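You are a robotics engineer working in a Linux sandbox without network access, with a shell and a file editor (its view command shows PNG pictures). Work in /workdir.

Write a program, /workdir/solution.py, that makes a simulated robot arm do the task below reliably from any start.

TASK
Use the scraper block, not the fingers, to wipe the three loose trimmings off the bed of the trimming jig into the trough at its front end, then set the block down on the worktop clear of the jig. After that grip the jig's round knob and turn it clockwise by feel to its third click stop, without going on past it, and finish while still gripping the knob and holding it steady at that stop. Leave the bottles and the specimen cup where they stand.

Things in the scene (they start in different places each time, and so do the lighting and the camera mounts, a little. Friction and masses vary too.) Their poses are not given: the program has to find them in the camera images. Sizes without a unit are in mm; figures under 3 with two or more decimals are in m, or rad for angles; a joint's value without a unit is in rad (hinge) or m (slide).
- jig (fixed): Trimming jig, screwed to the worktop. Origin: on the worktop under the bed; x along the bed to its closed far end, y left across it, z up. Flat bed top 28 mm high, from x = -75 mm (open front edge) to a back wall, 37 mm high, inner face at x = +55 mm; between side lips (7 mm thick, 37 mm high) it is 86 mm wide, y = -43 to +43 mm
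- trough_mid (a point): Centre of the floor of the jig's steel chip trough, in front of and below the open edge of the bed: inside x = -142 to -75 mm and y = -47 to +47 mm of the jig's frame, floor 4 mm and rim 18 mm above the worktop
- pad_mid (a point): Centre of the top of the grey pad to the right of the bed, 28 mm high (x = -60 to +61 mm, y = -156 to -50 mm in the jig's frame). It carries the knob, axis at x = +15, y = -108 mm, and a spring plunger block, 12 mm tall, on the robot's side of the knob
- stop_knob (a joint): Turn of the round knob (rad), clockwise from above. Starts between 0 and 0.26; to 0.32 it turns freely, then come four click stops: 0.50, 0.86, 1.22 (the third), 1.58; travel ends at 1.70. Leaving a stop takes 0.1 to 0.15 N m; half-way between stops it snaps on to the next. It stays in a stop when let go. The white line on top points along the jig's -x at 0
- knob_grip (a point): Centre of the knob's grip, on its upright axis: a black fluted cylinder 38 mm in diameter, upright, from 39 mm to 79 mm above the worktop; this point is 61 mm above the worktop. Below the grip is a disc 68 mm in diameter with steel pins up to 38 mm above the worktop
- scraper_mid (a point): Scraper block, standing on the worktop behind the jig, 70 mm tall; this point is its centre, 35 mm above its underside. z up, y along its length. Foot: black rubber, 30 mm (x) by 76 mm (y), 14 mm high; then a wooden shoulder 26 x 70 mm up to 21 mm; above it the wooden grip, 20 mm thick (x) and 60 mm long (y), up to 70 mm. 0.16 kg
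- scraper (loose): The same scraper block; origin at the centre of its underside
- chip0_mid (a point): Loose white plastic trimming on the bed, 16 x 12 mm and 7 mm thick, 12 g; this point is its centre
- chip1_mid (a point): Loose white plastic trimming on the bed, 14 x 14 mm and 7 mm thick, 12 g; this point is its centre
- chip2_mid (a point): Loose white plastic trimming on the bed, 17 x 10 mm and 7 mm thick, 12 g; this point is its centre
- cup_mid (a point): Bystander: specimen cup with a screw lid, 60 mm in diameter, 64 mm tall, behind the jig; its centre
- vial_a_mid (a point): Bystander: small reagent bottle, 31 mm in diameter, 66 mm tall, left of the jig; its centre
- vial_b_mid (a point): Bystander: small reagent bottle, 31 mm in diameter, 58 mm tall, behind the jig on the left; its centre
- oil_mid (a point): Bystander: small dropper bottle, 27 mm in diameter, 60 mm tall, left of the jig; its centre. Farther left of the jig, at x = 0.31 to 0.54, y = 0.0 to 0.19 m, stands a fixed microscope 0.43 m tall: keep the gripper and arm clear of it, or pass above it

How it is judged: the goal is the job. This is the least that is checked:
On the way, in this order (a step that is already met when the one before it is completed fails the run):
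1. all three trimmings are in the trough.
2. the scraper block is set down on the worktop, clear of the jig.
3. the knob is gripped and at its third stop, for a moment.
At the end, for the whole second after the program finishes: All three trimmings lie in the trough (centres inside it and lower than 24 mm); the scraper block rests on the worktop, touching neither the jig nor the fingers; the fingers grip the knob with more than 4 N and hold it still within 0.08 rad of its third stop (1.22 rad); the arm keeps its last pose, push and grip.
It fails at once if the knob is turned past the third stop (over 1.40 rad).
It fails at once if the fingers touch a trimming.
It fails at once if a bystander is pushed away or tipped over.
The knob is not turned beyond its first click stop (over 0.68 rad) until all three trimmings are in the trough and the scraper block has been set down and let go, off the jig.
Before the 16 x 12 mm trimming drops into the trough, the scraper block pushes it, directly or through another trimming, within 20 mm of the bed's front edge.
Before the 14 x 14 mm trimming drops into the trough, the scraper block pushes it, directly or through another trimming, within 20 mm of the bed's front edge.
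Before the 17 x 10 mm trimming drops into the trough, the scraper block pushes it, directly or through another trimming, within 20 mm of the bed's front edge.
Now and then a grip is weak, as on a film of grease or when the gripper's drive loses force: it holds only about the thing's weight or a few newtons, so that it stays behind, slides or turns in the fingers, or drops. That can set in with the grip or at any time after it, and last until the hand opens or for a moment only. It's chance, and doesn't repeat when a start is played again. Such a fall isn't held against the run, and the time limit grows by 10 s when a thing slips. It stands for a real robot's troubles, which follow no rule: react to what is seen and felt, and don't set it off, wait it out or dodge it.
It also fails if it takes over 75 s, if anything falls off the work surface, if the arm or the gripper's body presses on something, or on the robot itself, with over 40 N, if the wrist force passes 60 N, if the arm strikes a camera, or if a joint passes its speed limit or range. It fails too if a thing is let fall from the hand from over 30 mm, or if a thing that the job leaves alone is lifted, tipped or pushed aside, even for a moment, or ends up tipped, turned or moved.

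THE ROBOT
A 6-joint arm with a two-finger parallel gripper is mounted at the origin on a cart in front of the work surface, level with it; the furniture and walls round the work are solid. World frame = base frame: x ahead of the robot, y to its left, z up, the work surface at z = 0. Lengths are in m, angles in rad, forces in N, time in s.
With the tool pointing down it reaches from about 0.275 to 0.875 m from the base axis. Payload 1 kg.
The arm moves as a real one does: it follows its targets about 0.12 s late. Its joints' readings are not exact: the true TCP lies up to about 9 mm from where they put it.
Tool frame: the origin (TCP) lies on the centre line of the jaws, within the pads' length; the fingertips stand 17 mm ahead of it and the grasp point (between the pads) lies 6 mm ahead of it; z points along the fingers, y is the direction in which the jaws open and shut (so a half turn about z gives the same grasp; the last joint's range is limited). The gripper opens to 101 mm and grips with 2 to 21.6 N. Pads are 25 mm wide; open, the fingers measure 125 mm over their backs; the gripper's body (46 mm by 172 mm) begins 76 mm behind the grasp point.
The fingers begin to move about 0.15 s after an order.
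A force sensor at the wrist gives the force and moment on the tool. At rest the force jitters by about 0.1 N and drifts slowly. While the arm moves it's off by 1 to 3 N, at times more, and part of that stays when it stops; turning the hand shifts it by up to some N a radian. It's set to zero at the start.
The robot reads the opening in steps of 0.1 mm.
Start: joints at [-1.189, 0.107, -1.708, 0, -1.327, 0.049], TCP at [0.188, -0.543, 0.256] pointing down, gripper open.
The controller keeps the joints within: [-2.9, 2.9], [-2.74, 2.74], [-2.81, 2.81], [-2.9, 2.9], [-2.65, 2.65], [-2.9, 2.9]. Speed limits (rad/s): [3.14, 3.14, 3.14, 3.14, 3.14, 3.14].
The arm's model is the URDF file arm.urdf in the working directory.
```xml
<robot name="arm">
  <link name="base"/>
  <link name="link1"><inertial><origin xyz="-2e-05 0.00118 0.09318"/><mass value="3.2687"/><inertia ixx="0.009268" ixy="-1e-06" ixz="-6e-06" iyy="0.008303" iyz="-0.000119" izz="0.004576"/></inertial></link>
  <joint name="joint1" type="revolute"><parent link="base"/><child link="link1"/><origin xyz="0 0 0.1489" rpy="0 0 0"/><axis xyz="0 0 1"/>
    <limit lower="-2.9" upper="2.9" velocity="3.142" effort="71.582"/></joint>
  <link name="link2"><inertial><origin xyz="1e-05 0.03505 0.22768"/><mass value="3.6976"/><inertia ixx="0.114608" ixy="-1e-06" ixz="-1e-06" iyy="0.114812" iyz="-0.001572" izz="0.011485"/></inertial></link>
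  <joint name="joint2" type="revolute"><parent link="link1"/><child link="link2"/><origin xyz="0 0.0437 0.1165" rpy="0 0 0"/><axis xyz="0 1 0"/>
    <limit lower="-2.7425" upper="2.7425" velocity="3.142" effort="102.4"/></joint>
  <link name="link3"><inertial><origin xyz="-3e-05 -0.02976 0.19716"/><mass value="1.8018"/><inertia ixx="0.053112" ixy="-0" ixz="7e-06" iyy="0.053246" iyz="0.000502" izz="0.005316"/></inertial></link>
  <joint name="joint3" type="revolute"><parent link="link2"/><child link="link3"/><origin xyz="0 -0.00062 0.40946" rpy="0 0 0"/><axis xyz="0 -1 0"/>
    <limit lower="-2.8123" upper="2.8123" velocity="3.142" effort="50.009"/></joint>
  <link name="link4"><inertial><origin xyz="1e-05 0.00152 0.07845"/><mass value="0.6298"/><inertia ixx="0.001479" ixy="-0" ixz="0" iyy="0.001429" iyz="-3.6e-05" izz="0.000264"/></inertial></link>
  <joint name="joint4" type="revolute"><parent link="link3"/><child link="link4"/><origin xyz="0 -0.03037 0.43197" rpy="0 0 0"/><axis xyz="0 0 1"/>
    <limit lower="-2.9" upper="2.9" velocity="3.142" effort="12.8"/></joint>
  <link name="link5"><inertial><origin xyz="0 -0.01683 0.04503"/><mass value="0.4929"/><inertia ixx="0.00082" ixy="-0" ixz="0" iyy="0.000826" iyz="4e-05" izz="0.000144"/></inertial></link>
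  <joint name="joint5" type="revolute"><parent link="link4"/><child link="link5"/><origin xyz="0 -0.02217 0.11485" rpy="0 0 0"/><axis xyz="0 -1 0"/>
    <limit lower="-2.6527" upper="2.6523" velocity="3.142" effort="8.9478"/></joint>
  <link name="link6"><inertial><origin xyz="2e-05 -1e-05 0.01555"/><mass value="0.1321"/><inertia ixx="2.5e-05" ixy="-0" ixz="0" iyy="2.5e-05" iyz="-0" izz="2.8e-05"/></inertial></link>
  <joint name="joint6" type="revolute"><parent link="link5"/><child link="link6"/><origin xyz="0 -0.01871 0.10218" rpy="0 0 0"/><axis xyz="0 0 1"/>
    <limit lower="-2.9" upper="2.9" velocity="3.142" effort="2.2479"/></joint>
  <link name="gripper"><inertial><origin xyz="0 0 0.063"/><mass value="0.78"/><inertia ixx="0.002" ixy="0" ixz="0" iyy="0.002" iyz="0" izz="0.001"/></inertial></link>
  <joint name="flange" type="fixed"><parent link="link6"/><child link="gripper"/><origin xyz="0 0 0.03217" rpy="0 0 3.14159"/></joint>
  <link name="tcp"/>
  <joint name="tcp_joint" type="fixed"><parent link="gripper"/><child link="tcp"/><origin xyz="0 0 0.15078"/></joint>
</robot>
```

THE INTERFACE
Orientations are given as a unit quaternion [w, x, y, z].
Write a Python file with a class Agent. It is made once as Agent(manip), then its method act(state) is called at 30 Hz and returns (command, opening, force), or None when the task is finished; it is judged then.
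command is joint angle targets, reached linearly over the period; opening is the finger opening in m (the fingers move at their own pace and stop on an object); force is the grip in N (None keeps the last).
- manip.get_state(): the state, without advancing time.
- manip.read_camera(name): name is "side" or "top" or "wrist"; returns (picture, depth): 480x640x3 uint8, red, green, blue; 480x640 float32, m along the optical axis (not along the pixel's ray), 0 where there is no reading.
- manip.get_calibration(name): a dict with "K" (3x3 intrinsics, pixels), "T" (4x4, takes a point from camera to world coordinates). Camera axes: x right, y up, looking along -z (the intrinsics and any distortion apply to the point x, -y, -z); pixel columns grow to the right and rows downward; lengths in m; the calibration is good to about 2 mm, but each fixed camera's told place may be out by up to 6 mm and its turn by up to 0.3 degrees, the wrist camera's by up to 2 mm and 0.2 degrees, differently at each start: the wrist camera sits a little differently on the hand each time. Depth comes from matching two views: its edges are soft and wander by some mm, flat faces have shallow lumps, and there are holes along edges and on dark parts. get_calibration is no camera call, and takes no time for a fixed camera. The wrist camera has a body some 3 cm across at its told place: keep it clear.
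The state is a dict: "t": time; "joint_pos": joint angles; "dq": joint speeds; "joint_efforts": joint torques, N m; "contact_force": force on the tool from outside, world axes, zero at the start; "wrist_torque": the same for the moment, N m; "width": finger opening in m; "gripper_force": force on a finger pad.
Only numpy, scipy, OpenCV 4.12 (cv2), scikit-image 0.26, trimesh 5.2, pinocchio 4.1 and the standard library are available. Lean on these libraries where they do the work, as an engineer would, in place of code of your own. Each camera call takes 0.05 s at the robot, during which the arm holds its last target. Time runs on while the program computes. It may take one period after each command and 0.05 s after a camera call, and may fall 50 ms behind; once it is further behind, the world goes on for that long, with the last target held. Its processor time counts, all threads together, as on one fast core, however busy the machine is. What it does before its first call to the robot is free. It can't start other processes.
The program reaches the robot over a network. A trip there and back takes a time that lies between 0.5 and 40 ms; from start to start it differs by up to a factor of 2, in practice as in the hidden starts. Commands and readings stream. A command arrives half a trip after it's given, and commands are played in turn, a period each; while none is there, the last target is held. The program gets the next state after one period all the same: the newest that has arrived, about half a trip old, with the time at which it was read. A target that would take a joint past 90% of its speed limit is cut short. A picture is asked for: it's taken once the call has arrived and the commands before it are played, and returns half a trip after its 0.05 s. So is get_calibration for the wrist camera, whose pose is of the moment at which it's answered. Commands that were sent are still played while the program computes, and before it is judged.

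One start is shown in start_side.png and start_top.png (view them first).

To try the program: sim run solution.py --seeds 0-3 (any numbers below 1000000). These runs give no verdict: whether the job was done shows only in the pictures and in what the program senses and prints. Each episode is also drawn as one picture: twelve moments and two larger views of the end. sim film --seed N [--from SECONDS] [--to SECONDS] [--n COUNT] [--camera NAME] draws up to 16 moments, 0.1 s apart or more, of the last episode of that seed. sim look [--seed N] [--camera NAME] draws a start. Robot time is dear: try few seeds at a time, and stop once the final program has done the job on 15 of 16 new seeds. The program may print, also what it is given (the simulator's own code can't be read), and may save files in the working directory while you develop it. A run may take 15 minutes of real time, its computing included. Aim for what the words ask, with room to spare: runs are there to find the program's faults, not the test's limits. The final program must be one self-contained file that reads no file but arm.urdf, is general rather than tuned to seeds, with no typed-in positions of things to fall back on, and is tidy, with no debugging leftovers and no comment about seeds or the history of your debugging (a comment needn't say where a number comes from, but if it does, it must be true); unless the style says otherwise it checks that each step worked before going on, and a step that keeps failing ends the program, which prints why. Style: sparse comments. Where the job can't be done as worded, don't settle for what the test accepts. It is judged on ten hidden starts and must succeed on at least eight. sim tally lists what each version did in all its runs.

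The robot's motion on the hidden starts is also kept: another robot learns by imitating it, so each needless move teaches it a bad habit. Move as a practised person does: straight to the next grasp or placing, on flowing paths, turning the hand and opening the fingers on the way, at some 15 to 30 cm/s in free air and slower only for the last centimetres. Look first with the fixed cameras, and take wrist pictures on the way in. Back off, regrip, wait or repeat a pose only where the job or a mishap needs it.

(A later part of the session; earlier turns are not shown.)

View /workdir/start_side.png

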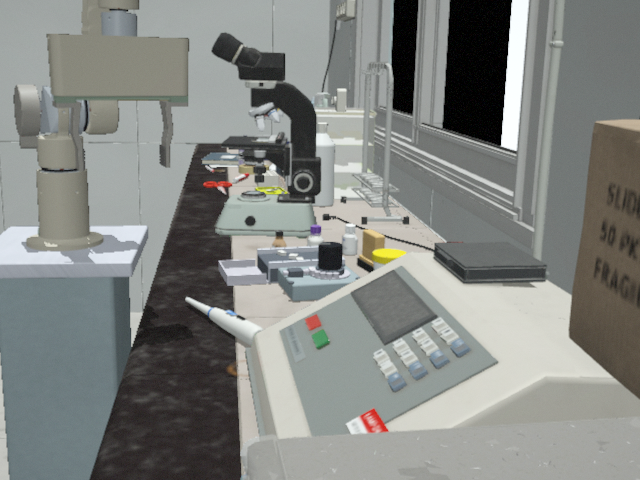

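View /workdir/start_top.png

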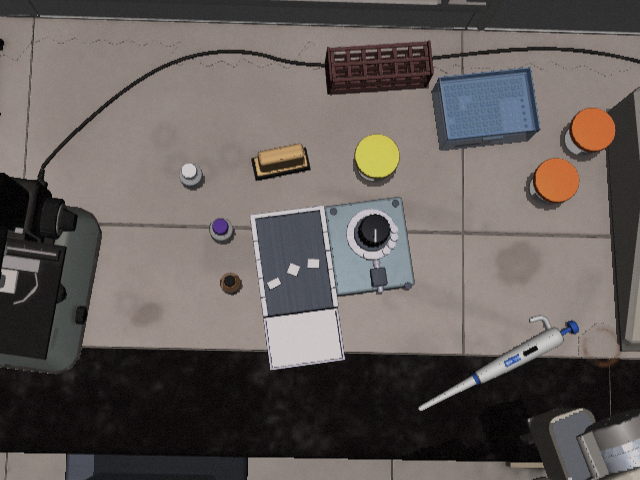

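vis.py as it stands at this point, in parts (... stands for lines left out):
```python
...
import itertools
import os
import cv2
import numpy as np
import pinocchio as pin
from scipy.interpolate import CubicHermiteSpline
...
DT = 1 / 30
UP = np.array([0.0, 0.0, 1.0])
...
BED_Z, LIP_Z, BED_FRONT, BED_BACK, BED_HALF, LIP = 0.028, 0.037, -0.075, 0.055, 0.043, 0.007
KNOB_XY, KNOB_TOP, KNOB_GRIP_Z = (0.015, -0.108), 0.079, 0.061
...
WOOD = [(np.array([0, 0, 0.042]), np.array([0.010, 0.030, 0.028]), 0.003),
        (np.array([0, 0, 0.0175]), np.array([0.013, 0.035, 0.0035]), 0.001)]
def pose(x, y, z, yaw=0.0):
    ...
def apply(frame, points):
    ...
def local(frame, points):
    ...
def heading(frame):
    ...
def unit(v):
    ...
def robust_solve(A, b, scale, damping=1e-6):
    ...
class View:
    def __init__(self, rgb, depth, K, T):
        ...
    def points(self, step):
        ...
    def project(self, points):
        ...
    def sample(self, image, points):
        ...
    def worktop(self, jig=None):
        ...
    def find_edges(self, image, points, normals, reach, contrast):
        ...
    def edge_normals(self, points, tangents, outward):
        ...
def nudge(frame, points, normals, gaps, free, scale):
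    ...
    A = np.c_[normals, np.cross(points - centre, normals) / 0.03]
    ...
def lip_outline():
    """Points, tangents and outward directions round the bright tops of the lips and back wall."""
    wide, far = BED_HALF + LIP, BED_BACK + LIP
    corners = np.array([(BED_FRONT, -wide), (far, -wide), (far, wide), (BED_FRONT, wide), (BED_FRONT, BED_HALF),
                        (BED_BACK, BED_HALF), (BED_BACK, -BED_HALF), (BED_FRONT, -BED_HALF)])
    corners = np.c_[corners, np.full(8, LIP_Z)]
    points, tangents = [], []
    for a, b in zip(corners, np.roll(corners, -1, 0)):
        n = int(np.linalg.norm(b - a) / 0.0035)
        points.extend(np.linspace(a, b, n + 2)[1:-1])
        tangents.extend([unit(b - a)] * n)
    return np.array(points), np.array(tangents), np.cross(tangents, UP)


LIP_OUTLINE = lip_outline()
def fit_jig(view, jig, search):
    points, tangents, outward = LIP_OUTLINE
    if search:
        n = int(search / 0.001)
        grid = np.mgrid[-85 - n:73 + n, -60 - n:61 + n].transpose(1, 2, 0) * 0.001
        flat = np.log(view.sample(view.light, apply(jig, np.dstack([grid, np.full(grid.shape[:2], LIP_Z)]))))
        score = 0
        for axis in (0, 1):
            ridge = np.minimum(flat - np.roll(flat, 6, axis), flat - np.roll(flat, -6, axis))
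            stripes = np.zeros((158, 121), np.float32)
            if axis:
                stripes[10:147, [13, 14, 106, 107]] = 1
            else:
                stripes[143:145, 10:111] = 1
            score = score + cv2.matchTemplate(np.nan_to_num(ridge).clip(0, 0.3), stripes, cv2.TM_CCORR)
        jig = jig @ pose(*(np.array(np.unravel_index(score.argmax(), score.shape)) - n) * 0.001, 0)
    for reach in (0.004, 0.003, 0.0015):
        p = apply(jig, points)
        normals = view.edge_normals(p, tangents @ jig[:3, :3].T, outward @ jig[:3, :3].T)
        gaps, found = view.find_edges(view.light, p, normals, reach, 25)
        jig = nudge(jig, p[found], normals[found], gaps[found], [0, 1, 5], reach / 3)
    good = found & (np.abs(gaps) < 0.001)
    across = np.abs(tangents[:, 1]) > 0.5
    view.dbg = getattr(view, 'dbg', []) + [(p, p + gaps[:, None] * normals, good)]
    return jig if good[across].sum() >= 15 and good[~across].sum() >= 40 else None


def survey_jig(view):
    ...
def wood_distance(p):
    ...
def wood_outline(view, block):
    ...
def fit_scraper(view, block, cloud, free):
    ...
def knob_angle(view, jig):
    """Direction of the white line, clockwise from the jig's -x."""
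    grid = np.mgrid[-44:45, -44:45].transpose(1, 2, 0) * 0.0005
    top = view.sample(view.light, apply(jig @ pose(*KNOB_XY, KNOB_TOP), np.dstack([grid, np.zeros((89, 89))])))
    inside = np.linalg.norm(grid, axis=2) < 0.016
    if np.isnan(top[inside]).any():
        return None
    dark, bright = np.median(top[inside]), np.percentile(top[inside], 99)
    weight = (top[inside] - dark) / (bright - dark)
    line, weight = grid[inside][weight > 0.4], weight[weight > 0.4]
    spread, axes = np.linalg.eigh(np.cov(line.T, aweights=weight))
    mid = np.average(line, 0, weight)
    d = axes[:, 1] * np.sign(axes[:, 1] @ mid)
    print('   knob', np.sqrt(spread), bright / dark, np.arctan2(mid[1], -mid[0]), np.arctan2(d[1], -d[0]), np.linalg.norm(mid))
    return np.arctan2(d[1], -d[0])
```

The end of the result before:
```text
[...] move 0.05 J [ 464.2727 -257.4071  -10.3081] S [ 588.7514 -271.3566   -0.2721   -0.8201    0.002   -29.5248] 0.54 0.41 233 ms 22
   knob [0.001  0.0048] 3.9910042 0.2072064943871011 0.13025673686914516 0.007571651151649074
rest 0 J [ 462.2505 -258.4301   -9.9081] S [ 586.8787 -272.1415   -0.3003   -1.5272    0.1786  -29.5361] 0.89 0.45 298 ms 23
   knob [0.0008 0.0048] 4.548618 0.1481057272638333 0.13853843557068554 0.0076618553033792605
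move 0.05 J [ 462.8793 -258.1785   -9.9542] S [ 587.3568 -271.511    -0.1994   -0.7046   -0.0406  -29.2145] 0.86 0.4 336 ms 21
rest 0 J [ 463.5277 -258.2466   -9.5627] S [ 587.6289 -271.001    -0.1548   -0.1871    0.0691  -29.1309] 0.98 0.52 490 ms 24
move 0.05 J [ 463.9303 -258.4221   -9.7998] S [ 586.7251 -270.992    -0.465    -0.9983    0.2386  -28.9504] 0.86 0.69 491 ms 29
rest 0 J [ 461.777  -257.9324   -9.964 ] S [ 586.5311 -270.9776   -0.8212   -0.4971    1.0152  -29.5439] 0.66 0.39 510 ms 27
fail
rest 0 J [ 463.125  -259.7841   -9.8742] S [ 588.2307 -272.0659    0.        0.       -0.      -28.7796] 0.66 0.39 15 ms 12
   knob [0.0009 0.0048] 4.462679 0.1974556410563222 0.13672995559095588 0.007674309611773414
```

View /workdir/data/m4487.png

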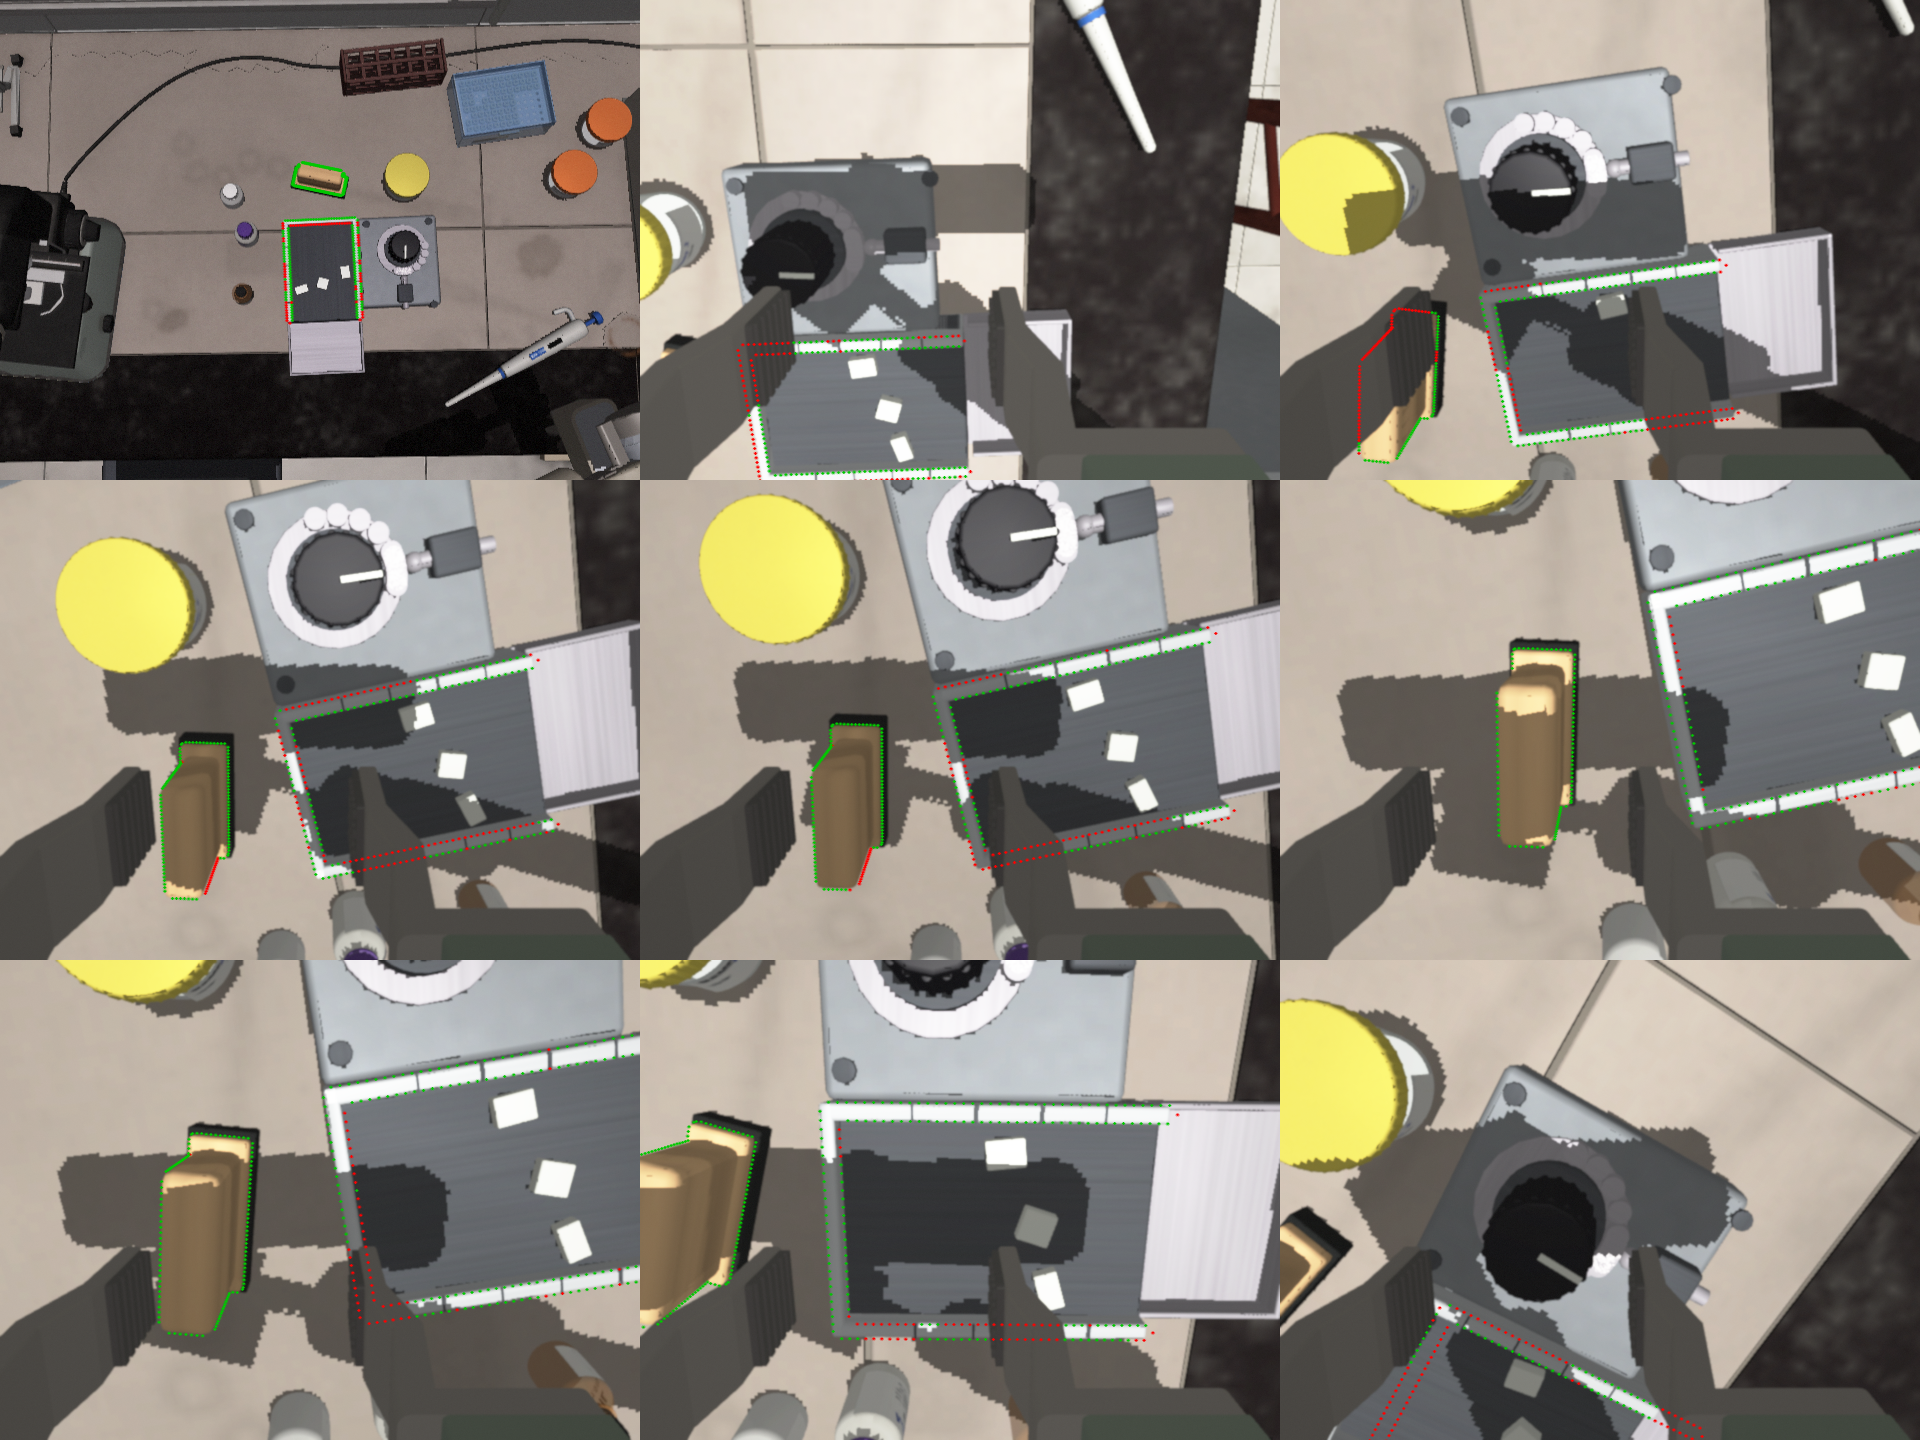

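```bash
cd /workdir; python - <<'E'
s=open('vis.py').read()
s=s.replace("BED_BACK + LIP","BED_BACK + 0.006").replace("stripes[143:145, 10:111]","stripes[142:145, 10:111]")
s=s.replace("    print('   knob'","    #print('   knob'")
open('vis.py','w').write(s)
E
cat > act0.py <<'E'

DOWN = np.array([[0, -1, 0, 0], [-1, 0, 0, 0], [0, 0, -1, 0], [0, 0, 0, 1.0]])


def wood_points(view, near, radius, step):
    hsv = cv2.cvtColor(view.rgb, cv2.COLOR_RGB2HSV)
    mask = (view.warmth > 0.115) & (hsv[..., 0] > 7) & (hsv[..., 0] < 22)
    p = view.points(step)[cv2.erode(mask.astype(np.uint8), np.ones((5, 5)))[::step, ::step] > 0]
    return p[np.linalg.norm(p[:, :2] - near[:2], axis=1) < radius]


class Arm:
    def __init__(self):
        self.model = pin.buildModelFromUrdf('arm.urdf')
        self.data = self.model.createData()
        self.tcp = self.model.getFrameId('tcp')

    def forward(self, q):
        pin.framesForwardKinematics(self.model, self.data, q)
        return self.data.oMf[self.tcp].homogeneous @ DOWN

    def inverse(self, hand, q):
        for _ in range(4):
            now = self.forward(q)
            error = np.r_[hand[:3, 3] - now[:3, 3], pin.log3(hand[:3, :3] @ now[:3, :3].T)]
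            J = pin.computeFrameJacobian(self.model, self.data, q, self.tcp, pin.LOCAL_WORLD_ALIGNED)
            q = q + np.linalg.solve(J, error)
        return q


class Path:
    def __init__(self, start):
        self.at, self.goal, self.strokes = start.copy(), start.copy(), []

    def add(self, duration, xy=None, z=None, yaw=None):
        goal = self.goal.copy()
        for index, value in ((slice(2), xy), (2, z), (3, yaw)):
            if value is not None:
                goal[index] = value
        n = max(int(round(duration / DT)), 2)
        t = np.minimum(np.arange(n), np.arange(n)[::-1]) + 0.5
        speed = np.sin(np.pi / 2 * np.minimum(t / min(n / 2, 0.5 / DT), 1)) ** 2
        self.strokes.append(list(np.outer(speed / speed.sum(), goal - self.goal)))
        self.goal = goal

    def shift(self, delta):
        self.at, self.goal = self.at + delta, self.goal + delta

    def step(self):
        self.at = self.at + sum(stroke.pop(0) for stroke in self.strokes)
        self.strokes = [stroke for stroke in self.strokes if stroke]

    def left(self):
        return DT * max(map(len, self.strokes), default=0)


class Agent:
    def __init__(self, manip):
        self.manip, self.arm = manip, Arm()
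        self.tilt, self.tilt_sent = np.zeros(3), np.zeros(3)
        self.opening, self.grip = 0.1, 21.6
        self.steps = self.job()

    def act(self, state):
        self.state = state
        if next(self.steps, 'done') == 'done':
            return None
        self.path.step()
        self.tilt_sent += np.clip(self.tilt - self.tilt_sent, -0.001, 0.001)
        hand = pose(*self.path.at)
        hand[:3, :3] = pin.exp3(-self.tilt_sent) @ hand[:3, :3]
        self.q = self.arm.inverse(hand, self.q)
        return self.q, self.opening, self.grip

    def hand(self, q):
        hand = self.arm.forward(q)
        hand[:3, :3] = pin.exp3(self.tilt) @ hand[:3, :3]
        return hand

    def look(self, tag=''):
        before = self.state
        rgb, depth = self.manip.read_camera('wrist')
        after = self.state = self.manip.get_state()
        t, q, dq = ([s[key] for s in (before, after)] for key in ('t', 'joint_pos', 'dq'))
        q = CubicHermiteSpline(t, q, dq)(after['t'] - 0.05)
        view = View(rgb, depth, self.K, self.hand(q) @ self.mount)
        view.q, view.hand = q, self.hand(q)
        return view

    def until(self, left=0.0):
        while self.path.left() > left + 1e-6:
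            yield

    def wait(self, t):
        for _ in range(round(t / DT)):
            yield

    def job(self):
        self.q = self.state['joint_pos'].copy()
        top = self.manip.get_calibration('top')
        view = View(*self.manip.read_camera('top'), top['K'], top['T'])
        wrist = self.manip.get_calibration('wrist')
        self.K, self.mount = wrist['K'], np.linalg.inv(self.arm.forward(self.manip.get_state()['joint_pos'])) @ wrist['T']
        view.T = pose(0, 0, -view.worktop() @ [.5, -.2, 1]) @ view.T
        jig = survey_jig(view)
        Q = wood_points(view, apply(jig, [.12, 0, 0]), .08, 1); Q = Q[Q[:, 2] > .055]
        S = pose(*Q[:, :2].mean(0), 0, heading(jig))
        for _ in range(2):
            S, a, b = fit_scraper(view, S, Q[::5], [0, 1, 5])
        hand = self.arm.forward(self.q)
        path = self.path = Path(np.r_[hand[:3, 3], heading(hand)])
        self.tilt_sent = -pin.log3(hand[:3, :3] @ pose(*path.at)[:3, :3].T)
        path.add(2.3, S[:2, 3], 0.135, heading(S))
        self.opening = 0.07
        yield from self.until(0.1)
        view = self.look()
        w = view.worktop(jig)
        self.tilt = self.tilt + [-w[1], w[0], 0]
        z0 = w @ [*view.hand[:2, 3], 1]
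        view.hand = self.hand(view.q); view.T = view.hand @ self.mount
        J = fit_jig(view, pose(0, 0, z0) @ jig, 0.025)
        S = J @ np.linalg.inv(jig) @ S
        Q = wood_points(view, S[:3, 3], .06, 5)
        S, a, b = fit_scraper(view, S, Q[::max(1, len(Q) // 60)], [0, 1, 2, 5])
        print('fit', a, b, local(J, S[:3, 3]), z0)
        path.add(0.5, S[:2, 3], None, heading(S))
        path.add(1.1, z=z0 + 0.045)
        self.opening = 0.046
        yield from self.until()
        self.opening = 0.0
        yield from self.wait(0.55)
        zp = path.goal[2]; home = path.goal.copy()
        path.add(0.7, z=zp + 0.046)
        yield from self.until(0.2)
        self.look()
        path.add(0.9, apply(J, [0.034, 0, 0])[:2], None, heading(J))
        yield from self.until(0.1)
        self.look()
        path.add(0.6, z=zp + 0.030)
        yield from self.until(0.1)
        path.add(1.7, apply(J, [-0.064, 0, 0])[:2])
        yield from self.until()
        yield from self.wait(0.15)
        self.look()
        path.add(0.5, z=zp + 0.046)
        yield from self.until(0.4)
        path.add(1.4, home[:2])
        yield from self.until(0.85)
        self.look()
        yield from self.until(0.25)
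        path.add(0.9, z=zp - 0.001)
        yield from self.until()
        self.opening = 0.06
        yield from self.wait(0.3)
        self.manip.read_camera('top')
        path.add(0.7, z=z0 + 0.115)
        yield from self.until(0.2)
        knob = apply(J, [*KNOB_XY, 0])
        path.add(1.1, knob[:2], None, heading(J) + 0.35)
        self.opening = 0.064
        yield from self.until(0.2)
        view = self.look()
        angle = knob_angle(view, J)
        print('angle', angle)
        path.add(0.9, z=z0 + 0.068)
        yield from self.until()
        f0 = self.state['contact_force'].copy()
        self.opening = 0.0
        def comply(n):
            for _ in range(n):
                f = self.state['contact_force'] - f0
                path.shift(np.r_[np.clip(f * 1.5e-5, -3e-4, 3e-4), 0])
                yield
        yield from comply(20)
        print('angle', knob_angle(self.look(), J))
        path.add(3, yaw=path.goal[3] - (1.29 - angle))
        yield from comply(100)
        print('angle', knob_angle(self.look(), J))
        path.add(.6, yaw=path.goal[3] + 0.07)
        yield from comply(30)
        print('angle', knob_angle(self.look(), J))
E
cat > wrap.py <<'E'

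import pickle as _pk
_A = Agent
class _M:
    def __init__(s, m): s.m = m; s.pics = []
    def read_camera(s, n):
        r = s.m.read_camera(n); s.pics.append((n, r, s.m.get_state()['t'])); return r
    def __getattr__(s, k): return getattr(s.m, k)
_views = []
_vi = View.__init__
def _init(self, *a, **k):
    _vi(self, *a, **k); _views.append(self); self.t = _now[0]
View.__init__ = _init
_now = [0]
_print = print
def print(*a): _print(f'[{_now[0]:.2f}]', *a)
np.set_printoptions(precision=4, suppress=True, linewidth=160)
class Agent(_A):
    def __init__(s, m):
        s._m = _M(m); s._log = []; _views.clear(); super().__init__(s._m)
    def act(s, st):
        _now[0] = st['t']
        try:
            r = super().act(st)
        except Exception:
            import traceback; _print(traceback.format_exc()); r = None
        if r is None:
            name = f"data/run_{int(s._m.pics[0][1][0][::7, ::7].astype(int).sum()) % 100000}.pkl"; print('saved', name)
            vs = [{k: v for k, v in w.__dict__.items() if k not in ('light', 'warmth')} for w in _views]
            _pk.dump(dict(log=s._log, pics=[p for p in s._m.pics if p[0] != 'wrist'], views=vs, vars={k: v for k, v in s.__dict__.items() if isinstance(v, (np.ndarray, float, int, list)) and k[0] != '_'}), open(name, 'wb'))
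        else:
            s._log.append((st, s.path.at.copy(), s.hand(st['joint_pos']), r[1]))
        return r
E
cat vis.py act0.py wrap.py > dev.py; sim run dev.py --seeds 2-5
```

```text
seed 2: ran (19.5 s, 0.1 s of it while the program computed)
  peaks (forces smoothed over 0.04 s; joint_speed as a share of its limit): {'wrist_N': 7.76, 'joint_speed': 0.31}
  printed:
    [2.38] fit 0.9619047619047619 0.0003560935168076579 [0.1233 0.0084 0.    ] 0.004248440427636801
    [11.99] angle -0.4647936076432382
    [13.63] angle -0.6505477793396762
    [17.04] angle 1.885328084886587
    [18.12] angle 1.8713064199752598
    [18.12] saved data/run_40278.pkl
seed 3: ran (19.48 s, 0.2 s of it while the program computed)
  peaks (forces smoothed over 0.04 s; joint_speed as a share of its limit): {'wrist_N': 5.69, 'joint_speed': 0.31}
  printed:
    [2.42] fit 0.9833333333333333 0.0004205078953868433 [ 0.1157 -0.0024 -0.0003] 0.006992166314355726
    [11.95] angle 0.07571758978881649
    [13.58] angle 0.08434980646177159
    [16.98] angle 1.2897884553694392
    [18.05] angle 1.2322949578328983
    [18.05] saved data/run_47662.pkl
seed 4: ran (19.39 s, 0.11 s of it while the program computed)
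  peaks (forces smoothed over 0.04 s; joint_speed as a share of its limit): {'wrist_N': 6.68, 'joint_speed': 0.3}
  printed:
    [2.38] fit 0.9834710743801653 0.0005672053584354752 [ 0.124  -0.0051 -0.0002] 0.002626357139919466
    [11.92] angle 0.12889163475262222
    [13.55] angle 0.13521227168928215
    [16.95] angle 1.2904416753518781
    [18.02] angle 1.2233238744797417
    [18.02] saved data/run_78729.pkl
seed 5: ran (19.41 s, 0.12 s of it while the program computed)
  peaks (forces smoothed over 0.04 s; joint_speed as a share of its limit): {'wrist_N': 5.16, 'joint_speed': 0.3}
  printed:
    [2.39] fit 0.9666666666666667 0.0004788911216077451 [ 0.1154 -0.0047  0.    ] 0.003460414158639096
    [11.93] angle 0.20466037184839073
    [13.57] angle 0.2093064834139961
    [16.97] angle 1.290194939131755
    [18.03] angle 1.2225182826724945
    [18.03] saved data/run_71905.pkl
seed 2 drawn, picture: /workdir/pics/film_8_2.png
seed 3 drawn, picture: /workdir/pics/film_8_3.png
seed 4 drawn, picture: /workdir/pics/film_8_4.png
seed 5 drawn, picture: /workdir/pics/film_8_5.png
4 run
```

View /workdir/pics/film_8_3.png

```bash
cd /workdir; cat > show.py <<'E'
import sys,pickle,cv2,numpy as np
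d=pickle.load(open(f'data/run_{sys.argv[1]}.pkl','rb'))
ims=[]
vs=d['views'] if len(sys.argv)<3 else [d['views'][int(i)] for i in sys.argv[2:]]
for v in vs:
    im=v['rgb'][...,::-1].copy();cv2.putText(im,f"{v['t']:.2f}",(5,25),0,.8,(0,0,255),2);ims.append(im)
ims=ims[1:]+[p[1][0][...,::-1] for p in d['pics'][1:]] if len(sys.argv)<3 else ims
while len(ims)%3: ims.append(ims[0]*0)
cv2.imwrite(f'data/v{sys.argv[1]}.png',np.vstack([np.hstack(ims[i:i+3]) for i in range(0,len(ims),3)]))
E
cat > plot.py <<'E'
import sys,pickle,cv2,numpy as np
def panel(x,ys,title,W=900,H=200):
    im=np.full((H,W,3),255,'u1');ys=np.atleast_2d(ys);lo,hi=ys.min(),ys.max()+1e-9
    X=lambda a:(a-x.min())/(np.ptp(x)+1e-9)*(W-10)+5;Y=lambda a:H-8-(a-lo)/(hi-lo)*(H-30)
    st=10**np.floor(np.log10(np.ptp(x)/2.5))
    for g in np.arange(np.ceil(x.min()/st)*st,x.max(),st):
        cv2.line(im,(int(X(g)),0),(int(X(g)),H),(225,)*3);cv2.putText(im,f'{g:.3g}',(int(X(g)),H-2),0,.35,(0,0,0))
    cv2.line(im,(0,int(Y(0))),(W,int(Y(0))),(180,)*3)
    for y,c in zip(ys,[(0,0,255),(0,150,0),(255,0,0),(0,0,0)]): cv2.polylines(im,[np.c_[X(x),Y(y)].astype('i4')],False,c,1,cv2.LINE_AA)
    cv2.putText(im,f'{title} [{lo:.4g},{hi:.4g}]',(5,15),0,.5,(0,0,0));return im
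if __name__=='__main__':
  cols=[]
  for n in sys.argv[1:]:
    L=pickle.load(open(f'data/run_{n}.pkl','rb'))['log'];g=lambda k:np.array([l[0][k] for l in L]);t=g('t')
    H=np.array([l[2] for l in L]);yaw=np.arctan2(H[:,1,0],H[:,0,0]);k=t>t[-1]-5
    sp=np.linalg.norm(np.gradient(H[:,:3,3],t,axis=0),axis=1)
    cols.append(np.vstack([panel(t,g('contact_force').T,n+' F'),panel(t,g('wrist_torque').T,'M'),panel(t,[g('gripper_force'),g('width')*200],'grip,w*200'),panel(t,[sp,H[:,2,3]],'speed,z'),panel(yaw[k][0]-yaw[k],[g('wrist_torque')[k,2],g('joint_efforts')[k,5]],'Mz vs turn')]))
  cv2.imwrite('data/plot.png',np.hstack(cols))
E
python show.py 40278; python show.py 47662; python plot.py 47662 78729
```

View /workdir/data/v40278.png

View /workdir/data/plot.png

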